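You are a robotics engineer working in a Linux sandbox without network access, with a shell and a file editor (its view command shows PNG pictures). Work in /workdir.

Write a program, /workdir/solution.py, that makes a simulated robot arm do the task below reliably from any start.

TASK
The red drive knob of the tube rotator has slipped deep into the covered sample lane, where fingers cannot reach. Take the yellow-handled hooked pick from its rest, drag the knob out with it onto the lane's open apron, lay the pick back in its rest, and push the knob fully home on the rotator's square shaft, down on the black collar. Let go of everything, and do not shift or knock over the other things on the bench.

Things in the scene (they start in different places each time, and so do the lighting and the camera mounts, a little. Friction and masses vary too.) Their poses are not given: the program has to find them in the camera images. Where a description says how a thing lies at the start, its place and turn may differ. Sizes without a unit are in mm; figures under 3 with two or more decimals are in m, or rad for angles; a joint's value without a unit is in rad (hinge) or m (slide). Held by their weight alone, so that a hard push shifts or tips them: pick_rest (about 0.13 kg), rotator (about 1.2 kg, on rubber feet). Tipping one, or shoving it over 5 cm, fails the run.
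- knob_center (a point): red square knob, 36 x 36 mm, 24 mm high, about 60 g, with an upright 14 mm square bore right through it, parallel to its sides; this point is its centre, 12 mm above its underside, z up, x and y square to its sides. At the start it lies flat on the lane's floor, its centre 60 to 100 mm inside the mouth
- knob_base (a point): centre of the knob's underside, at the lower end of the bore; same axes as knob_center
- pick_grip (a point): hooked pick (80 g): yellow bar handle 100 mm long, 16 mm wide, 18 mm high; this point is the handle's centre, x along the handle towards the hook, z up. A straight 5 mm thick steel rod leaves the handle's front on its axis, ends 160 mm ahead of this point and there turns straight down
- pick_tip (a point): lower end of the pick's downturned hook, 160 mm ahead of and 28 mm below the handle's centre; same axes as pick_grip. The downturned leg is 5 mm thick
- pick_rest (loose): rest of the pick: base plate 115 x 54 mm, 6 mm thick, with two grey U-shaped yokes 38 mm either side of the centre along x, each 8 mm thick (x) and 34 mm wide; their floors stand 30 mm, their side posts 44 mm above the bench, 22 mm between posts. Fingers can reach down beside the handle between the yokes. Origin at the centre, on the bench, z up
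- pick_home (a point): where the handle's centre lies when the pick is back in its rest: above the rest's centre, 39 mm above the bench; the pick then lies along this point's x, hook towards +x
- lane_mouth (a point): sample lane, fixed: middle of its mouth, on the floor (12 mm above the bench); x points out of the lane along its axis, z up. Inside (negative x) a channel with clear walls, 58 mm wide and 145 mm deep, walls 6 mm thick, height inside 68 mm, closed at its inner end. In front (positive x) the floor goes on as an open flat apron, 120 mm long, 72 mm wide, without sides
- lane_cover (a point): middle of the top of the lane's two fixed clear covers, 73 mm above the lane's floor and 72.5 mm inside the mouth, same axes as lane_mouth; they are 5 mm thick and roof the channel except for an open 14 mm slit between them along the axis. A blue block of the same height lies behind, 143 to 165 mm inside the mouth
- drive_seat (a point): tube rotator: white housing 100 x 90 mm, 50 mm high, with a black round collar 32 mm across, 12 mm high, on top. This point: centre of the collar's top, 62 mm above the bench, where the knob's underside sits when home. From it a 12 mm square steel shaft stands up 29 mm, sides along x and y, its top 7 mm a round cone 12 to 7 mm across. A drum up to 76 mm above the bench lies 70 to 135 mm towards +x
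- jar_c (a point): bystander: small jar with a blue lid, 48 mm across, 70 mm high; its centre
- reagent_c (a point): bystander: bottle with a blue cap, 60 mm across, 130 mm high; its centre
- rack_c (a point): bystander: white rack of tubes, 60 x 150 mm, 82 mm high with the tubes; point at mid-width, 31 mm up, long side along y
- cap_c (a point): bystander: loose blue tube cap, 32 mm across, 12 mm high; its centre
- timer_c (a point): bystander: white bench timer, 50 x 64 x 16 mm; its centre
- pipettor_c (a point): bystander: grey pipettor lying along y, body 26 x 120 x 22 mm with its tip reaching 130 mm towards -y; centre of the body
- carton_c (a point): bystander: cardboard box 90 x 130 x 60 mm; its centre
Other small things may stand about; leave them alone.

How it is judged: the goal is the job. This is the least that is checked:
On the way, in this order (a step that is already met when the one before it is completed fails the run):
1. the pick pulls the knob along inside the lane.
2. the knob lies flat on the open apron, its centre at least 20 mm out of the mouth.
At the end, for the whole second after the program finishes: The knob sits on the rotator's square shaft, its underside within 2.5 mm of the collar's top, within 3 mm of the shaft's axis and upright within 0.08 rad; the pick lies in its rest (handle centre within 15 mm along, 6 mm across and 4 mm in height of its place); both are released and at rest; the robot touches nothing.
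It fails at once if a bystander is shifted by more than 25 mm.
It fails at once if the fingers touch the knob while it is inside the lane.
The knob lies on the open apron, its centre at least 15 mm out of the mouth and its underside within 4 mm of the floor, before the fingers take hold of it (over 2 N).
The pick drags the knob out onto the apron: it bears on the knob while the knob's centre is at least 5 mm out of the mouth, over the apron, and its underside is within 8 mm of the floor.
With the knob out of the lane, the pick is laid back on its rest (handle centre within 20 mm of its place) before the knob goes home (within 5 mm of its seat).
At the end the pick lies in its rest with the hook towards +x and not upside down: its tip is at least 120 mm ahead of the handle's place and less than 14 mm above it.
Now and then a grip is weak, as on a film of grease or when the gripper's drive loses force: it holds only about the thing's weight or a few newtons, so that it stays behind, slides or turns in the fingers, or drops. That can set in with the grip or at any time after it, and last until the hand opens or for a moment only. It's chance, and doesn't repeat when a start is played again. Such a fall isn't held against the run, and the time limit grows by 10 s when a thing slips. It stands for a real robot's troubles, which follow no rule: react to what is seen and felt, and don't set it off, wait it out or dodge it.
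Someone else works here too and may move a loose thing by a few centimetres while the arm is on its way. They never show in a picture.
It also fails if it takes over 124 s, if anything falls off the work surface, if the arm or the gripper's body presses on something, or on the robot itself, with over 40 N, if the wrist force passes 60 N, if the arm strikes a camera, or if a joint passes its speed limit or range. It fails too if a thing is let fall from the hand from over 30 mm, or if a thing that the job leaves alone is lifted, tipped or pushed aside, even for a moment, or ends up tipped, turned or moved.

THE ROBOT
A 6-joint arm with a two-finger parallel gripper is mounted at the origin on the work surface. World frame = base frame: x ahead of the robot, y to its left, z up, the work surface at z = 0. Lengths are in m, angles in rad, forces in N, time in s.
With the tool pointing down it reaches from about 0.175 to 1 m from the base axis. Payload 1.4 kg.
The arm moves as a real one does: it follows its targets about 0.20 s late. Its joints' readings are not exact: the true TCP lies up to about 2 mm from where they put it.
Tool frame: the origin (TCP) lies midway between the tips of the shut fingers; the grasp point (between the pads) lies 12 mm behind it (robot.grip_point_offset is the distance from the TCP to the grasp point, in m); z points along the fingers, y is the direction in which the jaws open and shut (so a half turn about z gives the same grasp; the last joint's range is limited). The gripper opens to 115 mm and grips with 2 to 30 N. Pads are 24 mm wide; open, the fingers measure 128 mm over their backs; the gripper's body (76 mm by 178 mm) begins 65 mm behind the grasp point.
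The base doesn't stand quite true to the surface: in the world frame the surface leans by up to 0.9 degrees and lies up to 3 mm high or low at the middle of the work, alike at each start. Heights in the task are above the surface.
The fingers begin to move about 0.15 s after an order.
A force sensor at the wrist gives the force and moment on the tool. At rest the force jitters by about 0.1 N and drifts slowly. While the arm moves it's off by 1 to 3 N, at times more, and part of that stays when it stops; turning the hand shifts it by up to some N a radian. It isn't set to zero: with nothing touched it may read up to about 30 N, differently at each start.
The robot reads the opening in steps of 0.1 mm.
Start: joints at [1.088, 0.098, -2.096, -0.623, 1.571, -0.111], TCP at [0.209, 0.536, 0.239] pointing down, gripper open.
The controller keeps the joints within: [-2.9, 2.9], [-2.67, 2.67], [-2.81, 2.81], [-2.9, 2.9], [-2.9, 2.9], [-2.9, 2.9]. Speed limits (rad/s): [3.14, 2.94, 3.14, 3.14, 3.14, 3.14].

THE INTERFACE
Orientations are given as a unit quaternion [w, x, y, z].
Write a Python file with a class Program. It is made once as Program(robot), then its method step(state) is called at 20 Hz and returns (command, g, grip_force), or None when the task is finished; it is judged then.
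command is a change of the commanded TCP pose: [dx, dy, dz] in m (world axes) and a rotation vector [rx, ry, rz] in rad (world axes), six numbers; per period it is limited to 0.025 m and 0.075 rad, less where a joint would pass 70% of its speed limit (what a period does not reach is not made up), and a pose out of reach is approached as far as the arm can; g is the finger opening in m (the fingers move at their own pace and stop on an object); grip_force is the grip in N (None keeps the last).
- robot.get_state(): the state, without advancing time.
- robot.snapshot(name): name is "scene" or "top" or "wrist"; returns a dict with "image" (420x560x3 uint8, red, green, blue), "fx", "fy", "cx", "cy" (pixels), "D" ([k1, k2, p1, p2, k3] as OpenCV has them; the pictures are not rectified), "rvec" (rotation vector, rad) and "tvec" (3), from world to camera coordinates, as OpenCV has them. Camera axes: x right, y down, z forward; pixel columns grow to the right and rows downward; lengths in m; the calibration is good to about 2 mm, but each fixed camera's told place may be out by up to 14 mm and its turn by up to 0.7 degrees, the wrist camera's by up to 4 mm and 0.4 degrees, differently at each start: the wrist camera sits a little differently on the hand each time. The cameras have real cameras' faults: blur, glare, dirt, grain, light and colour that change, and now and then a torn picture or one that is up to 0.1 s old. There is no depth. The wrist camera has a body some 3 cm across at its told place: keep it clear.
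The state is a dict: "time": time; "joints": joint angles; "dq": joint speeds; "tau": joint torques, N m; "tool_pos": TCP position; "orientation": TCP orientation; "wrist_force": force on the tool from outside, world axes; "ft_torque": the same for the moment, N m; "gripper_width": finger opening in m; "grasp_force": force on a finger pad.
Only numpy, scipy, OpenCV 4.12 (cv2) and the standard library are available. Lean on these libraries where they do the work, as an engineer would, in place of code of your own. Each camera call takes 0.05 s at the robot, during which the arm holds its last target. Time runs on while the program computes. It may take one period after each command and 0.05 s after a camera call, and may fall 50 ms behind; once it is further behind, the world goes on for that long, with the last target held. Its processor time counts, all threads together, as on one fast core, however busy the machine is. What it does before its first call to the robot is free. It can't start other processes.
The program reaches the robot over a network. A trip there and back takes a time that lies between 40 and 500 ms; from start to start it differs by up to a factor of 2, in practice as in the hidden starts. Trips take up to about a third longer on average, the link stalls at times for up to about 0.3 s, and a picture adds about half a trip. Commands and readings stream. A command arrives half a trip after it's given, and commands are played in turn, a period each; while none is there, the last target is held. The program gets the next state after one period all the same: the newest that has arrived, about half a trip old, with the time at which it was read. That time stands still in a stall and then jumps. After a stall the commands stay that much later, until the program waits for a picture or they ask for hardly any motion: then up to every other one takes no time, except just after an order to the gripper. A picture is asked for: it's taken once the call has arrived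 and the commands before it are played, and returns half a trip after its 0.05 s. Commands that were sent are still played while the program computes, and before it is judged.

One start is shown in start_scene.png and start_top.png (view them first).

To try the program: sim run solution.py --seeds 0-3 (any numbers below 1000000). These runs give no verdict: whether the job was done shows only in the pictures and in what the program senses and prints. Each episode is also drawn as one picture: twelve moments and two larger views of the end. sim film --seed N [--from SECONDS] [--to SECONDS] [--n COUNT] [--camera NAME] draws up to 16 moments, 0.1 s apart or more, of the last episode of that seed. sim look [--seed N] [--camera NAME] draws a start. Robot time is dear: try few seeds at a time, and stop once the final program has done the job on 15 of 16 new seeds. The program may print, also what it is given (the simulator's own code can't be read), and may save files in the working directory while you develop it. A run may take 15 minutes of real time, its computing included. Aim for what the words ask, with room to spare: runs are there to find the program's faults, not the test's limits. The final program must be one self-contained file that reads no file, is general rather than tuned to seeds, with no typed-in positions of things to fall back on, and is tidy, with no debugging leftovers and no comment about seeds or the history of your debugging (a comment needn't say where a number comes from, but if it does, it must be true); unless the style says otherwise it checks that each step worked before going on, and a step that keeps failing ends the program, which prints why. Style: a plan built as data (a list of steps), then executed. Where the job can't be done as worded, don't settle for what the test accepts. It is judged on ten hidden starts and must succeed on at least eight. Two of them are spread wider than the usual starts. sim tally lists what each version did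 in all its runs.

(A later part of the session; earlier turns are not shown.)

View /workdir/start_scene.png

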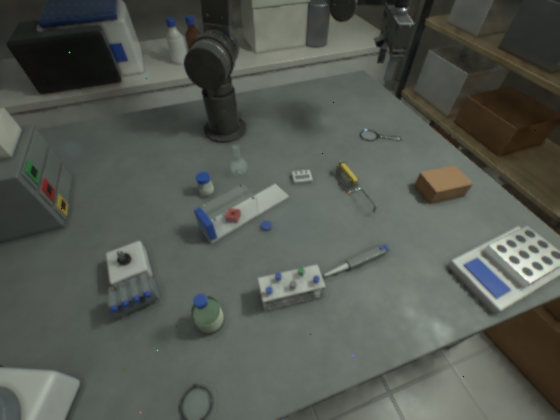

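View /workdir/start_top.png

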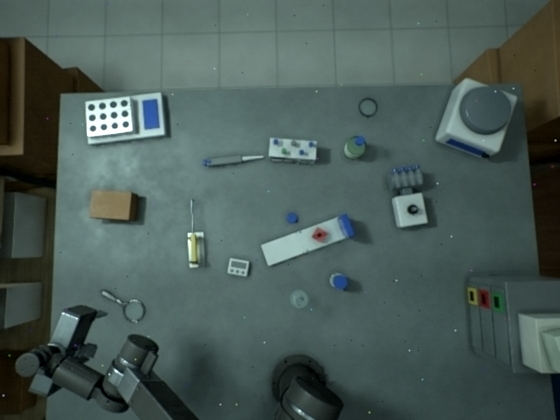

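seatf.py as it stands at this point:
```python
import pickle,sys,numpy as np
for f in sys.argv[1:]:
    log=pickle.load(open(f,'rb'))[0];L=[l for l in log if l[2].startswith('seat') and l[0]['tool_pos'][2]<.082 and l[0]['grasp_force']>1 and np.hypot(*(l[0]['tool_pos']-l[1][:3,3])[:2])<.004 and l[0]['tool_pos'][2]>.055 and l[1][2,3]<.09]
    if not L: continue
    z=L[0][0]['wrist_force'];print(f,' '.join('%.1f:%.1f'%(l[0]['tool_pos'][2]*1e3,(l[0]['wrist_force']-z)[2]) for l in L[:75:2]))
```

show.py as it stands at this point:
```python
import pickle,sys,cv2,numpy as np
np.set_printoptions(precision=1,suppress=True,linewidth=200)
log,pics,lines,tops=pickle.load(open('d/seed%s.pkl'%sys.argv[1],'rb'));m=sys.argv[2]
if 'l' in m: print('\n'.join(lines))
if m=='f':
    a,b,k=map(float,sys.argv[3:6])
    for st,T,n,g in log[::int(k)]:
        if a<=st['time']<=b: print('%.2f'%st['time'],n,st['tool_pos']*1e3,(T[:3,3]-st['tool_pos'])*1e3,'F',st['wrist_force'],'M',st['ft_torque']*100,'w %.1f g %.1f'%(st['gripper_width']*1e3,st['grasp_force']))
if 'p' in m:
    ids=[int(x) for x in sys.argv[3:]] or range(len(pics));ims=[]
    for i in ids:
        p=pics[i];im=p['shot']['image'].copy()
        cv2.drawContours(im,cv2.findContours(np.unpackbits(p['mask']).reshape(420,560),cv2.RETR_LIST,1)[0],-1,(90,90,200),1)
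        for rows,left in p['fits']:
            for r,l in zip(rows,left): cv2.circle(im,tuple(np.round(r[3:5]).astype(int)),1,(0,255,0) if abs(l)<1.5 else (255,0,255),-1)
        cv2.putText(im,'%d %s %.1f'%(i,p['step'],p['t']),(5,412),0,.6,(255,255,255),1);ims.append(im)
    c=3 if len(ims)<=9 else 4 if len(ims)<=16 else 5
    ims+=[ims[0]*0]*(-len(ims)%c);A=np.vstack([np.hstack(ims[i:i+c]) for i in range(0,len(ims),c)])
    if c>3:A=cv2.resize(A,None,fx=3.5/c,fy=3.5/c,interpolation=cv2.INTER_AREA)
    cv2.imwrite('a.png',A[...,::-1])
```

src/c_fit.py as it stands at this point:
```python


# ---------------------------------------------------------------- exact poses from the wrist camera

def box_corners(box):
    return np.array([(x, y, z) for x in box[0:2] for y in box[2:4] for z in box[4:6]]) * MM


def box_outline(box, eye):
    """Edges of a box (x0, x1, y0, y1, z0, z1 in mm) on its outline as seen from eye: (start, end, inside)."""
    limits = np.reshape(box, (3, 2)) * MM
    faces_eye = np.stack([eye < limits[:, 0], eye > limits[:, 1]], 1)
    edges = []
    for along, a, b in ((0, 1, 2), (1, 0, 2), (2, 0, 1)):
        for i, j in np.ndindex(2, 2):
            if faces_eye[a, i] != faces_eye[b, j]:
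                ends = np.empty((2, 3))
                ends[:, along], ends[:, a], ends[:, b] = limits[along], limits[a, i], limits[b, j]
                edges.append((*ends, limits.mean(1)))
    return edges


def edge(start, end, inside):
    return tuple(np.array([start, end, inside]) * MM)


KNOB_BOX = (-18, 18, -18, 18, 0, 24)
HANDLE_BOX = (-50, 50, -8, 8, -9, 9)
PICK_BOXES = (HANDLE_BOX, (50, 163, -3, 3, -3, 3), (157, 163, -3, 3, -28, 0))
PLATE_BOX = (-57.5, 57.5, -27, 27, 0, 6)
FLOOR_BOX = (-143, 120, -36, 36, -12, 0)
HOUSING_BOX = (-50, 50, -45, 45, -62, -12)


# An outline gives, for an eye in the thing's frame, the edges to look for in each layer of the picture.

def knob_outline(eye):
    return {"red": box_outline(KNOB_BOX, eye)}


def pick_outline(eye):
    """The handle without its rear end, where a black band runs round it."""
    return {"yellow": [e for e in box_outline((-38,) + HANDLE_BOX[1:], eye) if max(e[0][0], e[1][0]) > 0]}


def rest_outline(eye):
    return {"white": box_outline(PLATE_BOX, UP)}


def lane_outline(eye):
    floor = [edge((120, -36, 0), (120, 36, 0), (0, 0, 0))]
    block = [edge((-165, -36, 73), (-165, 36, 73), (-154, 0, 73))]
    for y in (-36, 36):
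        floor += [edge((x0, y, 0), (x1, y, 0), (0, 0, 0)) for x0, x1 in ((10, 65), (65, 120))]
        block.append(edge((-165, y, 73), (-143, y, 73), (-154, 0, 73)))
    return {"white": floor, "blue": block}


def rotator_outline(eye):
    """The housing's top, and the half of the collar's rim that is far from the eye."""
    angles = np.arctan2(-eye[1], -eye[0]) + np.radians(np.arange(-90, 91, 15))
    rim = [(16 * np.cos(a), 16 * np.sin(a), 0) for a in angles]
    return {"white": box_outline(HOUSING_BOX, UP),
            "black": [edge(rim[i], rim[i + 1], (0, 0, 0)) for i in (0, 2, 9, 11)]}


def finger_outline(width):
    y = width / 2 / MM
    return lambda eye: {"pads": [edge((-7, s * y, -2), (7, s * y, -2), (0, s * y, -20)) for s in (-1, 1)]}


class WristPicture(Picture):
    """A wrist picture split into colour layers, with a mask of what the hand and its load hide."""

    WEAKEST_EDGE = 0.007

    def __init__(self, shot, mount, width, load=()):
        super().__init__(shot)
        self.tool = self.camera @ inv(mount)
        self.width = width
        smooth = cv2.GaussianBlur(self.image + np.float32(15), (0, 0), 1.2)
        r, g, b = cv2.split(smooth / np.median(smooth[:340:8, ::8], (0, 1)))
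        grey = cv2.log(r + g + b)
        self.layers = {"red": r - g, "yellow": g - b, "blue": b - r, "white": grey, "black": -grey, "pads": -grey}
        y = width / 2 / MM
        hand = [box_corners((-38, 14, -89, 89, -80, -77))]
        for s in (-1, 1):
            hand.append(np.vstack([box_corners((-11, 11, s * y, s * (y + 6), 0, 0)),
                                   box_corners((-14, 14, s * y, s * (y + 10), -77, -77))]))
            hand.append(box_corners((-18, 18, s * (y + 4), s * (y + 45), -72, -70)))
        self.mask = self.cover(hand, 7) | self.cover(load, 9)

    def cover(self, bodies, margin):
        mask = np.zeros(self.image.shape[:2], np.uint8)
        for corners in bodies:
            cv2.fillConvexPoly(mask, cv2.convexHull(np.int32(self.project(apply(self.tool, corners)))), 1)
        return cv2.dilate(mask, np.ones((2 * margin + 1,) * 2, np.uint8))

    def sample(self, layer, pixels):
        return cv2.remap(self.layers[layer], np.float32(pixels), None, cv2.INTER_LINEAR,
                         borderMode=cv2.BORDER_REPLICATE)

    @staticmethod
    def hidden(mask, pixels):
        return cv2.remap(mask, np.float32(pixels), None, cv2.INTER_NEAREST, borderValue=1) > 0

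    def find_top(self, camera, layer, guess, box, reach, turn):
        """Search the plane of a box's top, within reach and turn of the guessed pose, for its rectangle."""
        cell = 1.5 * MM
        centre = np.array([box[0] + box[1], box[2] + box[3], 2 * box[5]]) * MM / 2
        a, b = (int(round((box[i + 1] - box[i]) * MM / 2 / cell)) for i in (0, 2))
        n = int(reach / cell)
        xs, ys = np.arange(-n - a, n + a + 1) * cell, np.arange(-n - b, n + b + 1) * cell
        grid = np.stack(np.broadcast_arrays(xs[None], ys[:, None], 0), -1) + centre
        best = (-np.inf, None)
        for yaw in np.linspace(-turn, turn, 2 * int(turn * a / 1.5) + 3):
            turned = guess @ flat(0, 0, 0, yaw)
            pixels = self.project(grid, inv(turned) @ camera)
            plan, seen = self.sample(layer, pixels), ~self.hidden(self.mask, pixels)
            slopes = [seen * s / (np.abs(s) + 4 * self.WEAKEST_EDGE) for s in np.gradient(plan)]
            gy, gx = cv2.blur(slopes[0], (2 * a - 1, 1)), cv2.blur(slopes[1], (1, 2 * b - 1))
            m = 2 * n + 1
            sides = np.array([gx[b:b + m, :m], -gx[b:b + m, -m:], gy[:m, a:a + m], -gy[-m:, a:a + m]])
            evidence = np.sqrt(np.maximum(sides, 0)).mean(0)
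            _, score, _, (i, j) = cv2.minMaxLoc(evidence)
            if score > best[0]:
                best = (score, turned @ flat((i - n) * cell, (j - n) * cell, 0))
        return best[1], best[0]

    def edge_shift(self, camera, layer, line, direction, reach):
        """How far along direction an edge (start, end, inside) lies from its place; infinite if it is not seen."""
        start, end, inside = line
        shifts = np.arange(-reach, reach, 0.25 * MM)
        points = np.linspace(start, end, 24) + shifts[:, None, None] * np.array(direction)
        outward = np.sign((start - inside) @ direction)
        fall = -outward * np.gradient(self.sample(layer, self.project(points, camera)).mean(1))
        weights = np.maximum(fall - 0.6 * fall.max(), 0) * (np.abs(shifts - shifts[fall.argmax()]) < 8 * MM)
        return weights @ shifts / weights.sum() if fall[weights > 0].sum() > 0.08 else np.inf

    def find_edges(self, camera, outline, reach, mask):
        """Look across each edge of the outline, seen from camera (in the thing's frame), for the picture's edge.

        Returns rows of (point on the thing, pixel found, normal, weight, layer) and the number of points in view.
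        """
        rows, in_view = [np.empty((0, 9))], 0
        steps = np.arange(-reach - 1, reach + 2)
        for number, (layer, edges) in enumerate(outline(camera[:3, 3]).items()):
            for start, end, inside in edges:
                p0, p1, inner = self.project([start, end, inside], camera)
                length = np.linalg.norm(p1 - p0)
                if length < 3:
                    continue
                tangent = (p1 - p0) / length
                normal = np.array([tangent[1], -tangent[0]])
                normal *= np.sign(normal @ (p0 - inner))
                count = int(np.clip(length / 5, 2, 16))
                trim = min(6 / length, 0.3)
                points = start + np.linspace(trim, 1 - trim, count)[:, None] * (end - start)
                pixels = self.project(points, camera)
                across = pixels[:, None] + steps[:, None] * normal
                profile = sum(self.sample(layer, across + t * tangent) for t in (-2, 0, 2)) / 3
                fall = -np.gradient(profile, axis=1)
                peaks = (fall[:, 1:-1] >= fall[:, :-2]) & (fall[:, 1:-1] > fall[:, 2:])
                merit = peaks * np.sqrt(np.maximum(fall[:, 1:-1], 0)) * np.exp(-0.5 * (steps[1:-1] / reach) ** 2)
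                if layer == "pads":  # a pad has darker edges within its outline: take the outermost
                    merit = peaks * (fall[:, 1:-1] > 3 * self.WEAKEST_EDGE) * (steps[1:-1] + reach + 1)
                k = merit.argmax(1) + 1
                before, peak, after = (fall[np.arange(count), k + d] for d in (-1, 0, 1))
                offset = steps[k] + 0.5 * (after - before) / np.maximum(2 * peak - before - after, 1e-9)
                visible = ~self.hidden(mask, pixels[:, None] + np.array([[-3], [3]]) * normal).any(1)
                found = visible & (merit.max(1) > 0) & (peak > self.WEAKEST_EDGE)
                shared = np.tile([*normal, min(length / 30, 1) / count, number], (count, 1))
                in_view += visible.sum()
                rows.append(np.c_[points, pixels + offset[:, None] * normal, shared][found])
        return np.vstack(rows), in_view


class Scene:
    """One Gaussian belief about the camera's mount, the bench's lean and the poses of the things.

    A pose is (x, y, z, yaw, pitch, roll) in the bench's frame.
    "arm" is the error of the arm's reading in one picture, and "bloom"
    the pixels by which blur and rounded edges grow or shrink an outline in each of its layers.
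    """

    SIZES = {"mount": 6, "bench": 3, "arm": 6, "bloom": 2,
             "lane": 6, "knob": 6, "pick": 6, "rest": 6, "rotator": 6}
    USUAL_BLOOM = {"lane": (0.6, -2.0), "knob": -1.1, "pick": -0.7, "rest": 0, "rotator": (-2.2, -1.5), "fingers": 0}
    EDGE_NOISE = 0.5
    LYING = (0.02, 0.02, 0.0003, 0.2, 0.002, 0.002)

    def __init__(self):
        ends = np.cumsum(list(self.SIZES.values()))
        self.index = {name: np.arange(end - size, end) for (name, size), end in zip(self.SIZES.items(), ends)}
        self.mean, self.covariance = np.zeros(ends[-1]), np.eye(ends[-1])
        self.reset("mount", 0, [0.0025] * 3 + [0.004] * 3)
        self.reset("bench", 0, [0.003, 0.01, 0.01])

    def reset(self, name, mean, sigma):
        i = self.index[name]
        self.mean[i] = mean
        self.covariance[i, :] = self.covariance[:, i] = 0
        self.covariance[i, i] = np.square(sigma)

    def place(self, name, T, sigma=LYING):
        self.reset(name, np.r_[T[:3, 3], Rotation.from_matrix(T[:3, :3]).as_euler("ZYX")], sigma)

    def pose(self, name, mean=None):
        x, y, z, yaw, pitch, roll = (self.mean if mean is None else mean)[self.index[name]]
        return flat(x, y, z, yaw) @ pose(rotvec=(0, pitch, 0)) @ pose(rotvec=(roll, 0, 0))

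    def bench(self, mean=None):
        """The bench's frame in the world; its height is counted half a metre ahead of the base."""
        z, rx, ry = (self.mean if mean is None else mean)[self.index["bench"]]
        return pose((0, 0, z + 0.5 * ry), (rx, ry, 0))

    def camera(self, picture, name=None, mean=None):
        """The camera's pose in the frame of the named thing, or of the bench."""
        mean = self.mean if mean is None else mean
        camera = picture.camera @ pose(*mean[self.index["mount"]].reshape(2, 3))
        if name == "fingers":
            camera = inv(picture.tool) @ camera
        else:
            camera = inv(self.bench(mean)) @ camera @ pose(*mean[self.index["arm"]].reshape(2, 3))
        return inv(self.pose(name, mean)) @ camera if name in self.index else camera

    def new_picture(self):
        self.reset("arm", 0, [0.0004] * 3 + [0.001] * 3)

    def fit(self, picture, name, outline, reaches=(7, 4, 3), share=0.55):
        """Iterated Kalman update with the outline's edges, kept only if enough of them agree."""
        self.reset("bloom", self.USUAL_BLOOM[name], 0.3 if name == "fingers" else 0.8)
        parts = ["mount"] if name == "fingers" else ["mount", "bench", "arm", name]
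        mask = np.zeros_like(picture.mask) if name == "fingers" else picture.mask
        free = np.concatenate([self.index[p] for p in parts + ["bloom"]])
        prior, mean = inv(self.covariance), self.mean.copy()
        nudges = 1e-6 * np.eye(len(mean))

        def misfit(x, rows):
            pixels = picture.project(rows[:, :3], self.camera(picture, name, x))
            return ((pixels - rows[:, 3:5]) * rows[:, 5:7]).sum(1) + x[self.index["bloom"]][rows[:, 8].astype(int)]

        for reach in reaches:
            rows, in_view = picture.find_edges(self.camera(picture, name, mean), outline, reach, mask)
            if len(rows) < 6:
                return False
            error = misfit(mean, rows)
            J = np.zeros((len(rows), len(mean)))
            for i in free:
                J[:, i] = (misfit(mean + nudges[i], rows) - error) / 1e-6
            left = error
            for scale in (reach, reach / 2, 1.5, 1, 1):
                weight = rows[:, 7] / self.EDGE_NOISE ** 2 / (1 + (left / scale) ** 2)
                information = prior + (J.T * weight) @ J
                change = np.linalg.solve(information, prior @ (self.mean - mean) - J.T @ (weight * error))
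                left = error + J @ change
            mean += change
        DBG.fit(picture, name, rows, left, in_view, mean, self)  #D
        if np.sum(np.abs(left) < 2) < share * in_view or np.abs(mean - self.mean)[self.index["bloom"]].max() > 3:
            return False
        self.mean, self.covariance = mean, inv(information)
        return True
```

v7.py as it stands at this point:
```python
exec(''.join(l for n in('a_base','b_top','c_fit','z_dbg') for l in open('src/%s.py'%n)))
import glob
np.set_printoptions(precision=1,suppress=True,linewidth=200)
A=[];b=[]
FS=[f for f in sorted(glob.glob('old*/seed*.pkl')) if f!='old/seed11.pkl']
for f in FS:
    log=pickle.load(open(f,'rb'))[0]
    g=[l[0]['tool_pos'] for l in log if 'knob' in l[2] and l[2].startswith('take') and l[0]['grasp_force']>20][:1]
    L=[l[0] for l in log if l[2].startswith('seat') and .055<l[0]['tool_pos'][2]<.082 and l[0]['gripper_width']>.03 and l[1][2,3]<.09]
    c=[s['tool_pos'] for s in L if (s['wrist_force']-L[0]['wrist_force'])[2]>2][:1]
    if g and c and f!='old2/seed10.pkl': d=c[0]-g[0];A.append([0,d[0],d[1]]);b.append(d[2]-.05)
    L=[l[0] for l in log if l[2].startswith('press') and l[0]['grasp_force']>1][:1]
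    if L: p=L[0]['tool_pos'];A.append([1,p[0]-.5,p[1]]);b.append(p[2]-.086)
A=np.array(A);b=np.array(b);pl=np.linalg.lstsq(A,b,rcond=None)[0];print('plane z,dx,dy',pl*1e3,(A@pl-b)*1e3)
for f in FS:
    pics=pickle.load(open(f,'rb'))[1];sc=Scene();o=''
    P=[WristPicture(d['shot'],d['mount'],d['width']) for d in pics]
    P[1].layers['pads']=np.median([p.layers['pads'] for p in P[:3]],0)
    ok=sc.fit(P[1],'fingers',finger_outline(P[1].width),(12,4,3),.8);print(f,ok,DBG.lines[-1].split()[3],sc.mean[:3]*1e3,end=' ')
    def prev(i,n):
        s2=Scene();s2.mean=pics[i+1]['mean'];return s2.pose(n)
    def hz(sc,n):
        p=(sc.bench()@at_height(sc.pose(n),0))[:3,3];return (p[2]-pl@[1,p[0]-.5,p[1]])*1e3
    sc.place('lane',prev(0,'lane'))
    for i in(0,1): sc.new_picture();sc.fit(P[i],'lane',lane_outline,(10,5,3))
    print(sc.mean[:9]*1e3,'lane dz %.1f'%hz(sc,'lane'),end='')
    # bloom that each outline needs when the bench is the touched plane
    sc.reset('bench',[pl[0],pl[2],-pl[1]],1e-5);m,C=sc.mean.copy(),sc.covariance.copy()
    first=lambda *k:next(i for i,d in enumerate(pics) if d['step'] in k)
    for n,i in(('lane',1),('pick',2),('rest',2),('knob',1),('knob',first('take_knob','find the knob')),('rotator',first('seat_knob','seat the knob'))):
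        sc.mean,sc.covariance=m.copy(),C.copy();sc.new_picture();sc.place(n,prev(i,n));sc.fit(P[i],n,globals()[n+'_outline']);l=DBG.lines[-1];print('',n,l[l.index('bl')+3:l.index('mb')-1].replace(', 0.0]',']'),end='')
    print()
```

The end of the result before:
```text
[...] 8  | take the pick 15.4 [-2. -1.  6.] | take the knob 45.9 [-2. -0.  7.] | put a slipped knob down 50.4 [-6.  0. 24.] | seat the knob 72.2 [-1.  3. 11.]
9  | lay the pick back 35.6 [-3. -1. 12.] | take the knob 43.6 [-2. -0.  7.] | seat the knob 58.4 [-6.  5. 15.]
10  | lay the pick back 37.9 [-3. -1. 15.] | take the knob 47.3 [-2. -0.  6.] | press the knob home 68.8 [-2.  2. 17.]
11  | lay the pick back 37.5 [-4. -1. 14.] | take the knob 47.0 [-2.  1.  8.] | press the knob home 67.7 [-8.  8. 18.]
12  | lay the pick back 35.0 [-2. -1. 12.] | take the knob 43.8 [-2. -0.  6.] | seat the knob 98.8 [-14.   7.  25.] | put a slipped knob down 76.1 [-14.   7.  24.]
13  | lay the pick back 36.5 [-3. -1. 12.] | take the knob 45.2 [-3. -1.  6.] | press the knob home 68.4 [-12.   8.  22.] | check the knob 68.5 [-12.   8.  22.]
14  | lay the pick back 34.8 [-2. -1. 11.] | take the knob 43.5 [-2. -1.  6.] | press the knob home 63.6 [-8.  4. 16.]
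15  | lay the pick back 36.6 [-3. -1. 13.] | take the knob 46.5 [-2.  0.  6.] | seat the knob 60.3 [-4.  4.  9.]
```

```bash
cd /workdir; mkdir -p old3; cp d/seed{8,9,10,11,12,13,14,15}.pkl old3/; python3 seatf.py d/seed{10,11,13,14}.pkl; python3 show.py 12 f 51.3 54.2 2;python3 show.py 12 f 97.6 104.5 3; python3 show.py 12 l | grep 'fit rot\|fit knob' | cut -c1-100
cat > lat.py <<'E'
import pickle,sys,numpy as np
for f in sys.argv[1:]:
    log=pickle.load(open(f,'rb'))[0];L=[l[0] for l in log if l[2].startswith('seat') and .06<l[0]['tool_pos'][2]<.102 and l[0]['grasp_force']>1 and np.linalg.norm(l[0]['tool_pos']-l[1][:3,3])<.009 and l[0]['tool_pos'][1]<-.22]
    F=lambda a,b:np.median([s['wrist_force'] for s in L if a<s['tool_pos'][2]*1e3<b],0)
    if L:print(f,L[0]['tool_pos'][:2].round(2),(F(91.5,93)-F(96,102)).round(1),(F(72,84)-F(96,102)).round(1))
E
python3 lat.py old/seed{4,5,7,8,9,10,12}.pkl old3/*
sed -i 's/s \* y, -2), (7, s \* y, -2)/s * y, -3), (7, s * y, -3)/' src/c_fit.py
sed -i "s/sc.fit(P\[i\],n,globals/sc.USUAL_BLOOM=Scene.USUAL_BLOOM;sc.fit(P[i],n,globals/; s/sorted(glob.glob('old\*\/seed\*.pkl'))/sorted(glob.glob('old\/seed[4-7].pkl')+glob.glob('old3\/*'))/; s/if g and c and/if g and c and '3\/seed12' not in f and '3\/seed8' not in f and/" v7.py; python3 v7.py
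```

```text
d/seed10.pkl 81.6:0.0 80.8:0.6 79.3:0.7 78.3:0.4 77.2:-0.0 76.0:0.4 75.3:0.4 73.3:0.2 72.7:0.1 72.4:0.2 72.1:0.3 71.9:0.2 71.7:-0.1 71.4:0.1 70.8:-0.1 70.5:0.4 70.4:0.1 70.0:-0.0 69.7:-0.0 69.4:-0.1 69.1:0.2 69.0:-0.0 68.7:0.1 68.2:0.2 67.9:0.0 67.7:0.1 67.5:0.2 67.2:0.2 66.7:1.3 66.5:1.9 66.2:1.9 65.8:2.1 65.5:1.9 65.2:1.9 64.9:1.9 64.7:1.9 64.3:1.8 64.1:2.0
d/seed11.pkl 81.6:0.0 80.5:0.0 79.6:-0.0 78.1:-0.1 77.1:0.0 76.0:-0.3 74.7:-0.7 73.7:-0.0 73.2:-0.5 72.7:-0.2 72.5:-0.3 72.3:-0.4 71.9:-0.5 71.5:-0.5 71.2:-0.6 71.0:-0.6 70.6:-0.4 70.4:-0.4 70.1:-0.5 69.7:-0.6 69.4:-0.4 69.1:1.2 69.0:1.7 68.9:1.9 68.6:2.1 68.2:2.2 67.9:2.2 67.5:2.2 67.1:2.2 66.8:2.0 66.6:2.1 66.2:2.2 65.9:2.1 65.5:2.0 65.2:2.1 64.9:1.9 64.7:1.8 64.6:2.1
d/seed13.pkl 81.7:0.0 80.4:-0.2 79.3:0.4 78.8:0.5 77.2:0.6 75.9:-0.2 75.4:0.2 75.2:0.2 74.8:0.2 74.5:0.1 74.2:0.1 73.9:0.3 73.6:0.1 73.3:0.1 73.0:0.2 72.7:0.5 72.4:0.3 72.2:0.3 71.8:0.2 71.6:0.2 71.3:0.4 70.8:0.2 70.6:0.3 70.4:0.3 70.0:0.1 69.6:0.1 69.3:0.1 69.1:0.7 69.0:1.0 68.8:1.4 68.5:1.7 68.2:1.4 67.7:1.7 67.3:1.6 67.0:1.6 66.8:1.6 66.7:1.5 66.7:1.5
d/seed14.pkl 82.0:0.0 80.8:0.1 79.9:0.4 79.0:0.1 77.5:0.2 76.4:0.1 75.8:-0.2 75.6:-0.3 75.3:-0.1 75.1:-0.2 74.7:0.0 74.4:-0.1 74.1:-0.2 73.7:-0.2 73.5:-0.4 73.1:-0.2 72.8:-0.1 72.5:-0.2 72.3:-0.0 72.0:0.1 71.7:-0.1 71.5:-0.3 71.1:-0.3 70.8:-0.2 70.5:0.0 70.3:-0.1 70.2:-0.2 69.7:1.1 69.6:1.2 69.4:1.3 69.1:1.3 68.9:1.7 68.5:1.8 68.1:1.4 67.8:1.3 67.5:1.7 67.2:1.5 67.1:1.7
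51.33 seat the knob [ 608.2 -298.7  101.3] [-0.3 -0.5 -0.2] F [ 2.1  7.5 -2.4] M [-37.7   3.3 -28.8] w 35.9 g 12.0
51.42 seat the knob [ 608.1 -298.6  101.2] [-0.3 -0.6 -0.8] F [ 2.1  7.8 -2.5] M [-38.3   4.1 -29.1] w 35.9 g 12.0
51.53 seat the knob [ 608.1 -298.6  101.2] [-0.3 -0.6 -1.4] F [ 2.1  7.7 -2.4] M [-38.4   3.9 -29.2] w 35.9 g 12.0
51.62 seat the knob [ 608.2 -298.7  101.3] [-0.3 -0.5 -2. ] F [ 2.   7.8 -2.3] M [-37.7   4.1 -28.5] w 35.9 g 12.0
51.73 seat the knob [ 608.2 -298.7  100.8] [-0.3 -0.5 -2.1] F [ 2.   7.6 -2.4] M [-37.5   4.3 -28.3] w 35.9 g 12.0
51.83 seat the knob [ 608.1 -298.6  100. ] [-0.3 -0.6 -1.9] F [ 2.3  7.4 -2.5] M [-36.    5.2 -29.5] w 35.9 g 12.0
51.94 seat the knob [ 608.1 -298.6   99.2] [-0.2 -0.6 -1.8] F [ 2.2  7.4 -2.6] M [-37.5   5.9 -28.3] w 35.9 g 12.0
52.04 seat the knob [ 608.1 -298.6   98.7] [-0.2 -0.6 -1.9] F [ 2.2  8.  -2.4] M [-38.2   4.5 -29.3] w 35.9 g 12.0
52.12 seat the knob [ 608.1 -298.6   98.3] [-0.2 -0.6 -2.1] F [ 2.4  8.  -2.4] M [-40.    4.9 -29.2] w 35.9 g 12.0
52.24 seat the knob [ 608.1 -298.6   97.6] [-0.2 -0.6 -1.9] F [ 2.2  7.8 -2.5] M [-38.6   3.4 -29.2] w 35.9 g 12.0
52.33 seat the knob [ 608.1 -298.6   97.1] [-0.2 -0.6 -2. ] F [ 2.   7.5 -2.7] M [-37.4   3.3 -28.6] w 35.9 g 12.0
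52.43 seat the knob [ 608.1 -298.6   96.5] [-0.2 -0.6 -2. ] F [ 2.2  7.4 -2.7] M [-37.5   5.  -29.4] w 35.9 g 12.0
52.52 seat the knob [ 608.1 -298.6   95.9] [-0.2 -0.6 -2. ] F [ 2.3  7.8 -2.6] M [-37.9   4.3 -28.8] w 35.9 g 12.0
52.60 seat the knob [ 608.1 -298.6   95.5] [-0.2 -0.6 -2.1] F [ 2.3  8.  -2.4] M [-38.3   4.3 -29.2] w 35.9 g 12.0
52.73 seat the knob [ 608.1 -298.6   94.7] [-0.2 -0.7 -2. ] F [ 2.4  7.6 -2.4] M [-38.4   4.7 -28.7] w 35.9 g 12.0
52.84 seat the knob [ 608.2 -298.6   94. ] [-0.3 -0.7 -1.9] F [ 2.4  8.  -2.4] M [-37.4   4.9 -30.2] w 35.9 g 12.0
52.93 seat the knob [ 608.2 -298.6   93.5] [-0.2 -0.7 -2. ] F [ 2.   7.5 -2.4] M [-37.7  10.6 -29.4] w 35.9 g 12.0
53.02 seat the knob [ 608.1 -298.5   92.9] [-0.2 -0.7 -2.3] F [ 1.6  7.5 -1.8] M [-34.3  18.9 -29.2] w 35.9 g 12.0
53.12 seat the knob [ 608.1 -298.5   92.3] [-0.1 -0.7 -2.9] F [ 1.5  7.9 -1.4] M [-31.6  25.  -28.6] w 35.9 g 12.0
53.22 seat the knob [ 608.1 -298.5   91.8] [-0.1 -0.7 -3.5] F [ 0.9  7.9 -2. ] M [-34.6  26.  -29.2] w 35.9 g 12.0
53.34 seat the knob [ 608.2 -298.7   91.4] [-0.3 -0.6 -4.3] F [-1.7  9.1  3. ] M [ -8.1  79.1 -30. ] w 35.9 g 12.0
53.44 seat the knob [ 608.5 -298.8   91.2] [-0.1  0.1  0.4] F [-3.8 10.6  6.7] M [ 17.9 123.2 -30.6] w 35.9 g 12.0
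53.52 put a slipped knob down [ 608.7 -298.9   91.1] [-0.4  0.2  6.3] F [-6.2 12.1 12. ] M [ 50.9 176.1 -30.8] w 35.9 g 12.0
53.62 put a slipped knob down [ 609.1 -299.1   90.9] [-0.9  0.4 21.7] F [-9.  14.  16.9] M [ 84.1 231.  -30.7] w 35.9 g 12.0
53.69 put a slipped knob down [ 609.3 -299.3   90.7] [-1.2  0.6 40.6] F [-10.8  15.   20.4] M [ 99.9 265.8 -30.4] w 35.9 g 12.0
53.82 put a slipped knob down [ 609.4 -299.4   90.5] [-1.4  0.7 55.9] F [-10.1  14.   20.1] M [ 82.8 264.2 -31. ] w 35.9 g 12.0
53.90 put a slipped knob down [ 608.7 -299.    90.6] [-0.7  0.3 61.7] F [-2.9  8.3  4.3] M [-29.2 104.6 -28. ] w 35.9 g 12.0
54.04 put a slipped knob down [ 606.9 -297.4   95.4] [ 1.2  1.  56.8] F [ 3.1  8.8 -2.9] M [-37.8   5.5 -30.9] w 35.9 g 12.0
54.12 put a slipped knob down [ 606.9 -297.3  106.4] [ 1.5  7.8 45.8] F [ 2.2  8.  -3.8] M [-38.    5.3 -28.3] w 35.9 g 12.0
97.75 seat the knob [ 608.3 -298.9   95. ] [-0.3 -0.6 -2.5] F [ 2.1  7.9 -2.4] M [-38.3   2.4 -28.4] w 35.9 g 12.0
97.86 seat the knob [ 608.3 -298.9   94.3] [-0.3 -0.6 -2.7] F [ 2.2  7.6 -2.6] M [-36.3   5.7 -29.4] w 35.9 g 12.0
98.03 seat the knob [ 608.3 -298.9   93.3] [-0.2 -0.6 -3.1] F [ 1.3  7.8 -1.8] M [-35.4  21.7 -27.8] w 35.9 g 12.0
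98.20 seat the knob [ 608.3 -298.9   92.3] [-0.2 -0.6 -3.9] F [ 1.2  7.8 -1.6] M [-33.4  26.2 -29.4] w 35.9 g 12.0
98.34 seat the knob [ 608.3 -298.9   91.4] [-0.2 -0.6 -4.8] F [ 0.6  8.3 -0.7] M [-31.9  32.4 -29.8] w 35.9 g 12.0
98.47 seat the knob [ 608.6 -299.1   91.1] [-0.1  0.1  0.4] F [-2.5  9.8  5. ] M [  0.4 105.1 -30.1] w 35.9 g 12.0
98.58 seat the knob [ 608.9 -299.4   90.8] [-1.8  0.2  1.7] F [-5.5 11.  10.4] M [ 35.9 162.7 -31.4] w 35.9 g 12.0
98.58 seat the knob [ 608.9 -299.4   90.8] [-1.8  0.2  1.7] F [-5.5 11.  10.4] M [ 35.9 162.7 -31.4] w 35.9 g 12.0
98.93 seat the knob [ 609.7 -299.9   90.3] [-2.6  0.7  2.2] F [-11.7  14.3  22. ] M [ 94.6 285.9 -30.8] w 35.9 g 12.0
98.98 seat the knob [ 609.6 -299.9   90.3] [-2.5  0.7  2.2] F [-11.   13.9  20.7] M [ 81.3 268.4 -31.1] w 35.9 g 12.0
99.22 seat the knob [ 608.5 -299.2   90.7] [-1.4  0.   1.8] F [-0.   6.7  0.2] M [-51.   55.  -29.8] w 35.9 g 12.0
99.35 seat the knob [ 607.6 -298.4   90.6] [-0.5 -0.8  1.9] F [ 2.3  7.9 -2.1] M [-40.1   9.6 -30.3] w 35.9 g 12.0
99.55 seat the knob [ 607.5 -298.2   91.3] [-0.4 -1.   1.2] F [ 2.2  8.1 -2.9] M [-40.2   3.1 -29.9] w 35.9 g 12.0
99.67 seat the knob [ 607.5 -298.3   91.6] [-0.4 -0.9  0.6] F [ 2.1  7.9 -3.1] M [-38.9   2.1 -28.4] w 35.9 g 12.0
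99.84 seat the knob [ 607.6 -298.3   91.9] [-0.5 -0.9 -0.3] F [ 2.3  7.8 -2.9] M [-37.9   3.4 -28.8] w 35.9 g 12.0
99.93 seat the knob [ 607.6 -298.3   91.9] [-0.5 -0.9 -1.8] F [ 2.2  7.8 -2.7] M [-38.4   3.5 -28.3] w 35.9 g 12.0
100.12 seat the knob [ 607.5 -298.3   91.9] [-0.4 -0.8 -3.5] F [ 2.2  7.7 -2.7] M [-39.1   5.4 -28.8] w 35.9 g 12.0
100.29 seat the knob [ 607.6 -298.6   92. ] [-0.4 -0.6 -5.3] F [ 2.3  7.6 -2.8] M [-37.6   3.5 -28.5] w 35.9 g 12.0
100.37 seat the knob [ 607.7 -298.7   91.8] [-0.6 -0.5 -6.9] F [ 2.1  7.8 -2.2] M [-36.9   3.4 -28.1] w 35.9 g 12.0
100.58 seat the knob [ 607.3 -298.6   88.8] [-0.2 -0.6 -5.6] F [ 1.3  7.2 -2.9] M [-35.9  19.  -31. ] w 35.9 g 12.0
100.72 seat the knob [ 607.2 -298.6   86.9] [-0.1 -0.6 -5.4] F [ 1.9  8.1 -2.5] M [-37.8  10.8 -29.8] w 35.9 g 12.0
100.89 seat the knob [ 607.3 -298.6   85.4] [-0.2 -0.5 -5.7] F [ 1.6  8.2 -2.3] M [-36.   17.6 -28.7] w 35.9 g 12.0
101.05 seat the knob [ 607.4 -298.6   83.6] [-0.2 -0.5 -5.6] F [ 1.   8.2 -2.3] M [-36.1  17.9 -29.5] w 35.9 g 12.0
101.19 seat the knob [ 607.4 -298.7   82. ] [-0.2 -0.5 -5.7] F [ 1.5  8.1 -2.2] M [-35.2  19.2 -29.1] w 35.9 g 12.0
101.34 seat the knob [ 607.4 -298.7   80.3] [-0.2 -0.5 -4.5] F [ 1.4  7.6 -2.5] M [-35.4  19.3 -28. ] w 35.9 g 12.0
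101.49 seat the knob [ 607.4 -298.7   78.6] [-0.2 -0.5 -3.2] F [ 1.2  7.6 -2.2] M [-36.8  19.4 -29.6] w 35.9 g 12.0
101.65 seat the knob [ 607.4 -298.7   76.8] [-0.2 -0.5 -1.8] F [ 1.6  7.8 -2.6] M [-36.   18.8 -28.9] w 35.9 g 12.0
101.78 seat the knob [ 607.4 -298.7   75.7] [-0.2 -0.5 -1.1] F [ 1.6  7.9 -2.8] M [-35.2  18.1 -27.1] w 35.9 g 12.0
101.92 seat the knob [ 607.4 -298.7   75.1] [-0.2 -0.5 -1.1] F [ 1.3  7.7 -2.7] M [-35.4  18.2 -28.7] w 35.9 g 12.0
102.08 seat the knob [ 607.5 -298.7   74.7] [-0.3 -0.5 -1.1] F [ 1.1  7.7 -2.6] M [-34.6  16.8 -27.2] w 35.9 g 12.0
102.23 seat the knob [ 607.5 -298.7   74.2] [-0.3 -0.5 -1. ] F [ 1.1  7.5 -2.4] M [-33.   17.8 -26.9] w 35.9 g 12.0
102.38 seat the knob [ 607.5 -298.7   73.7] [-0.3 -0.5 -1. ] F [ 1.3  7.5 -2.1] M [-32.9  19.3 -26.9] w 35.9 g 12.0
102.53 seat the knob [ 607.5 -298.7   73.3] [-0.3 -0.5 -1. ] F [ 1.2  7.7 -2.4] M [-34.2  18.7 -27.6] w 35.9 g 12.0
102.70 seat the knob [ 607.5 -298.7   72.7] [-0.2 -0.5 -0.9] F [ 1.7  7.9 -2.2] M [-34.   19.6 -29.1] w 35.9 g 12.0
102.84 seat the knob [ 607.5 -298.7   72.3] [-0.2 -0.5 -0.9] F [ 1.3  7.9 -2.3] M [-35.   18.7 -29.3] w 35.9 g 12.0
102.99 seat the knob [ 607.5 -298.7   71.9] [-0.2 -0.5 -0.9] F [ 1.5  7.9 -2.1] M [-34.6  20.  -28.9] w 35.9 g 12.0
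103.15 seat the knob [ 607.5 -298.7   71.4] [-0.2 -0.5 -0.9] F [ 1.4  7.9 -2.2] M [-34.5  19.8 -27.7] w 35.9 g 12.0
103.28 seat the knob [ 607.5 -298.7   71. ] [-0.2 -0.5 -0.9] F [ 1.4  7.8 -2.3] M [-35.7  18.7 -28.5] w 35.9 g 12.0
103.42 seat the knob [ 607.5 -298.7   70.6] [-0.2 -0.5 -1. ] F [ 1.3  7.8 -2.2] M [-35.9  18.5 -29.7] w 35.9 g 12.0
103.59 seat the knob [ 607.5 -298.7   70.1] [-0.2 -0.5 -0.9] F [ 1.1  8.1 -2.1] M [-36.1  17.6 -27.5] w 35.9 g 12.0
103.70 seat the knob [ 607.5 -298.7   69.8] [-0.2 -0.5 -1.1] F [ 1.3  8.  -2.4] M [-36.2  19.3 -28.4] w 35.9 g 12.0
103.88 seat the knob [ 607.5 -298.7   69.3] [-0.2 -0.5 -1. ] F [ 1.3  8.1 -2.3] M [-37.1  16.8 -29.7] w 35.9 g 12.0
104.05 seat the knob [ 607.7 -298.8   69.1] [-0.2 -0.2 -0.4] F [-0.3  9.3  0.9] M [-19.4  47.7 -28.4] w 35.9 g 12.0
104.20 seat the knob [ 607.8 -298.9   69.1] [-0.1  0.1  0.3] F [-2.7 10.6  5.7] M [  3.7  94.2 -29.9] w 35.9 g 12.0
104.31 seat the knob [ 607.9 -299.    69.1] [-0.2  0.2  0.3] F [-4.4 11.5  8. ] M [ 19.2 125.4 -28.5] w 35.9 g 12.0
104.47 seat the knob [ 607.9 -299.    69.1] [-0.3  0.2  0.3] F [-5.6 11.5  9.4] M [ 23.7 152.1 -28.1] w 35.9 g 12.0
  7.46   fit knob 40/40 0.23 [611.5, 0.9, 12.0, 65.6, -0.0, -0.0] bl [-0.4, -1.1] mb [-1.0, 1.6, 3.8
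 39.48   fit knob 43/43 0.19 [630.2, 152.7, 12.0, 47.9, -0.0, -0.0] bl [-1.1, -1.1] mb [-1.1, 1.6, 3
 48.37   fit rotator 52/72 0.33 [608.5, -299.2, 62.0, -11.3, -0.0, 0.0] bl [-2.2, -1.3] mb [-1.1, 1.
 61.87   fit knob 43/43 0.31 [628.9, 153.7, 12.0, 83.2, -0.0, 0.0] bl [-1.4, -1.1] mb [-1.1, 1.5, 3.
 70.60   fit rotator 46/72 0.25 [608.4, -299.5, 62.0, -11.2, 0.0, 0.0] bl [-2.2, -1.5] mb [-1.1, 1.5
 84.54   fit knob 42/43 0.5 [629.4, 154.2, 12.0, 83.1, -0.0, 0.0] bl [-1.4, -1.1] mb [-1.1, 1.5, 3.7
 93.39   fit rotator 45/72 0.21 [608.6, -299.6, 62.0, -11.0, 0.0, 0.0] bl [-2.2, -1.4] mb [-1.1, 1.5
106.64   fit knob 47/47 0.18 [607.3, -300.1, 62.0, 78.9, -0.0, 0.0] bl [-1.5, -1.1] mb [-1.1, 1.5, 3
106.64   fit rotator 44/72 0.24 [608.5, -299.4, 62.0, -10.8, 0.0, 0.0] bl [-1.8, -1.4] mb [-1.1, 1.5
old/seed4.pkl [ 0.52 -0.27] [-0.6  0.   0.1] [-0.1 -0.2 -0.1]
old/seed5.pkl [ 0.54 -0.47] [-0.1  0.2 -0.1] [-0.6 -4.4  1. ]
old/seed7.pkl [ 0.61 -0.31] [-0.3 -0.   0.2] [-0.3 -0.1  0.4]
old/seed8.pkl [ 0.41 -0.42] [ 0.5 -0.2 -0.4] [-0.1 -0.2  0.1]
old/seed9.pkl [ 0.51 -0.42] [-0.  -0.1 -0.6] [-0.  0. -0.]
old/seed10.pkl [ 0.37 -0.28] [ 0.  -0.  -0.4] [ 0.   0.  -0.4]
old/seed12.pkl [ 0.61 -0.3 ] [-0.1  0.2 -0.2] [-0.2  0.6  0.1]
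old3/seed10.pkl [ 0.37 -0.28] [ 0.3 -0.1  0.4] [ 0.4 -1.   0.3]
old3/seed11.pkl [ 0.59 -0.38] [ 0.2  0.  -0.1] [ 0.3 -0.   0.1]
old3/seed12.pkl [ 0.61 -0.3 ] [-0.7  0.   0.5] [-0.9 -0.1  0.1]
old3/seed13.pkl [ 0.6  -0.33] [ 0.2 -0.1 -0. ] [-0.6 -0.1  0.2]
old3/seed14.pkl [ 0.61 -0.27] [ 0.1 -0.2 -0.1] [-0.3  0.   0.2]
old3/seed15.pkl [ 0.48 -0.45] [ 0.4 -0.2 -0.1] [ 0.2 -0.1 -0. ]
old3/seed8.pkl [ 0.41 -0.42] [ 0.2 -0.3  0.1] [-0.1 -0.1 -0.1]
old3/seed9.pkl [ 0.51 -0.41] [ 0.2 -0.1 -0.2] [ 0.3 -0.  -0.1]
plane z,dx,dy [2.  9.4 4.3] [-0.3 -0.1  0.2  0.4 -0.1  0.1  0.   0.1  0.  -0.1 -0.1]
old/seed4.pkl True 10/10 [-1.   1.1 -3.8] [-1.2  2.2 -3.4 -1.5  0.3  0.4  2.   0.3 -0.2] lane dz -0.5 lane [0.9, -1.8] pick [-0.7, -0.7] rest [0.5] knob [-1.2, -1.1] knob [-1.0, -1.1] rotator [-2.1, -1.3]
old/seed5.pkl True 10/10 [-2.   0.5 -1.6] [-2.   3.9 -0.3 -3.3 -1.2 -0.6  1.6  0.1 -3.1] lane dz -0.9 lane [0.5, -2.1] pick [-1.2, -0.7] rest [0.0] knob [-0.9, -1.1] knob [-1.2, -1.1] rotator [-2.1, -1.4]
old/seed6.pkl True 10/10 [-2.2 -0.5  1.7] [-2.2  0.2  2.1 -1.3 -1.  -0.1  2.   2.2 -3.9] lane dz 0.2 lane [0.9, -1.9] pick [-0.8, -0.7] rest [-0.1] knob [-0.6, -1.1] knob [-1.3, -1.1] rotator [-2.1, -1.4]
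old/seed7.pkl True 10/10 [-0.2 -0.1  0.3] [-0.1 -0.1  0.5 -0.6 -0.8 -0.2  1.7 -1.7 -1.6] lane dz -0.4 lane [1.2, -1.6] pick [-0.5, -0.7] rest [-0.4] knob [-0.6, -1.1] knob [-0.8, -1.1] rotator [-2.0, -1.5]
old3/seed10.pkl True 10/10 [ 1.3  0.5 -1.6] [ 1.2 -0.4 -1.9 -0.7  1.1  0.2  0.8 -1.3 -6.1] lane dz -1.3 lane [0.9, -2.0] pick [-0.4, -0.7] rest [-0.1] knob [-1.2, -1.1] knob [-1.3, -1.1] rotator [-2.0, -1.8]
old3/seed11.pkl True 10/10 [-2.4  0.4 -1.4] [-2.  -1.1 -1.7  0.6 -3.9 -0.5 -0.   0.1 -1.3] lane dz -0.6 lane [0.7, -1.9] pick [-0.7, -0.7] rest [-0.6] knob [-0.8, -1.1] knob [-1.0, -1.1] rotator [-2.2, -1.8]
old3/seed12.pkl True 10/10 [-0.9 -0.6  2. ] [-1.   1.8  2.9 -1.9  0.4 -0.2  2.2  3.  -3.4] lane dz -0.6 lane [0.7, -1.8] pick [-0.6, -0.7] rest [0.5] knob [-0.5, -1.1] knob [-1.2, -1.1] rotator [-2.0, -1.4]
old3/seed13.pkl True 10/10 [-3.  -0.4  1.2] [-2.8  1.2  2.1 -2.  -3.2 -0.7  2.2  1.  -6.3] lane dz -0.1 lane [-0.0, -1.8] pick [-0.6, -0.7] rest [0.1] knob [-0.8, -1.1] knob [-0.9, -1.1] rotator [-1.8, -1.2]
old3/seed14.pkl True 10/10 [-1.9  0.  -0. ] [-1.9  0.1  0.1 -0.8 -0.7  0.   1.7 -3.5 -7.3] lane dz -0.4 lane [0.7, -1.3] pick [-0.3, -0.7] rest [-0.6] knob [-0.8, -1.1] knob [-1.0, -1.1] rotator [-2.0, -1.7]
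old3/seed15.pkl True 10/10 [ 2.  -0.6  2. ] [ 1.8  0.4  2.3 -0.6  2.9  0.2  1.5 -0.6 -0.2] lane dz -0.1 lane [0.4, -1.7] pick [-0.8, -0.7] rest [0.3] knob [-0.6, -1.1] knob [-0.6, -1.1] rotator [-1.6, -1.6]
old3/seed8.pkl True 10/10 [-0.  -0.2  0.7] [ 0.2 -0.1  0.9 -0.8 -1.5 -0.5  0.4 -0.1 -5.9] lane dz -1.4 lane [0.7, -2.1] pick [-0.5, -0.7] rest [1.1] knob [-0.9, -1.1] knob [-1.2, -1.1] rotator [-2.1, -1.5]
old3/seed9.pkl True 10/10 [-2.7 -0.   0.1] [-2.5  1.4  0.9 -2.6 -2.6 -0.7  1.6 -0.6 -6.9] lane dz 0.2 lane [-0.2, -1.6] pick [-0.8, -0.7] rest [-0.4] knob [-0.8, -1.1] knob [-0.9, -1.1] rotator [-1.8, -1.3]
```

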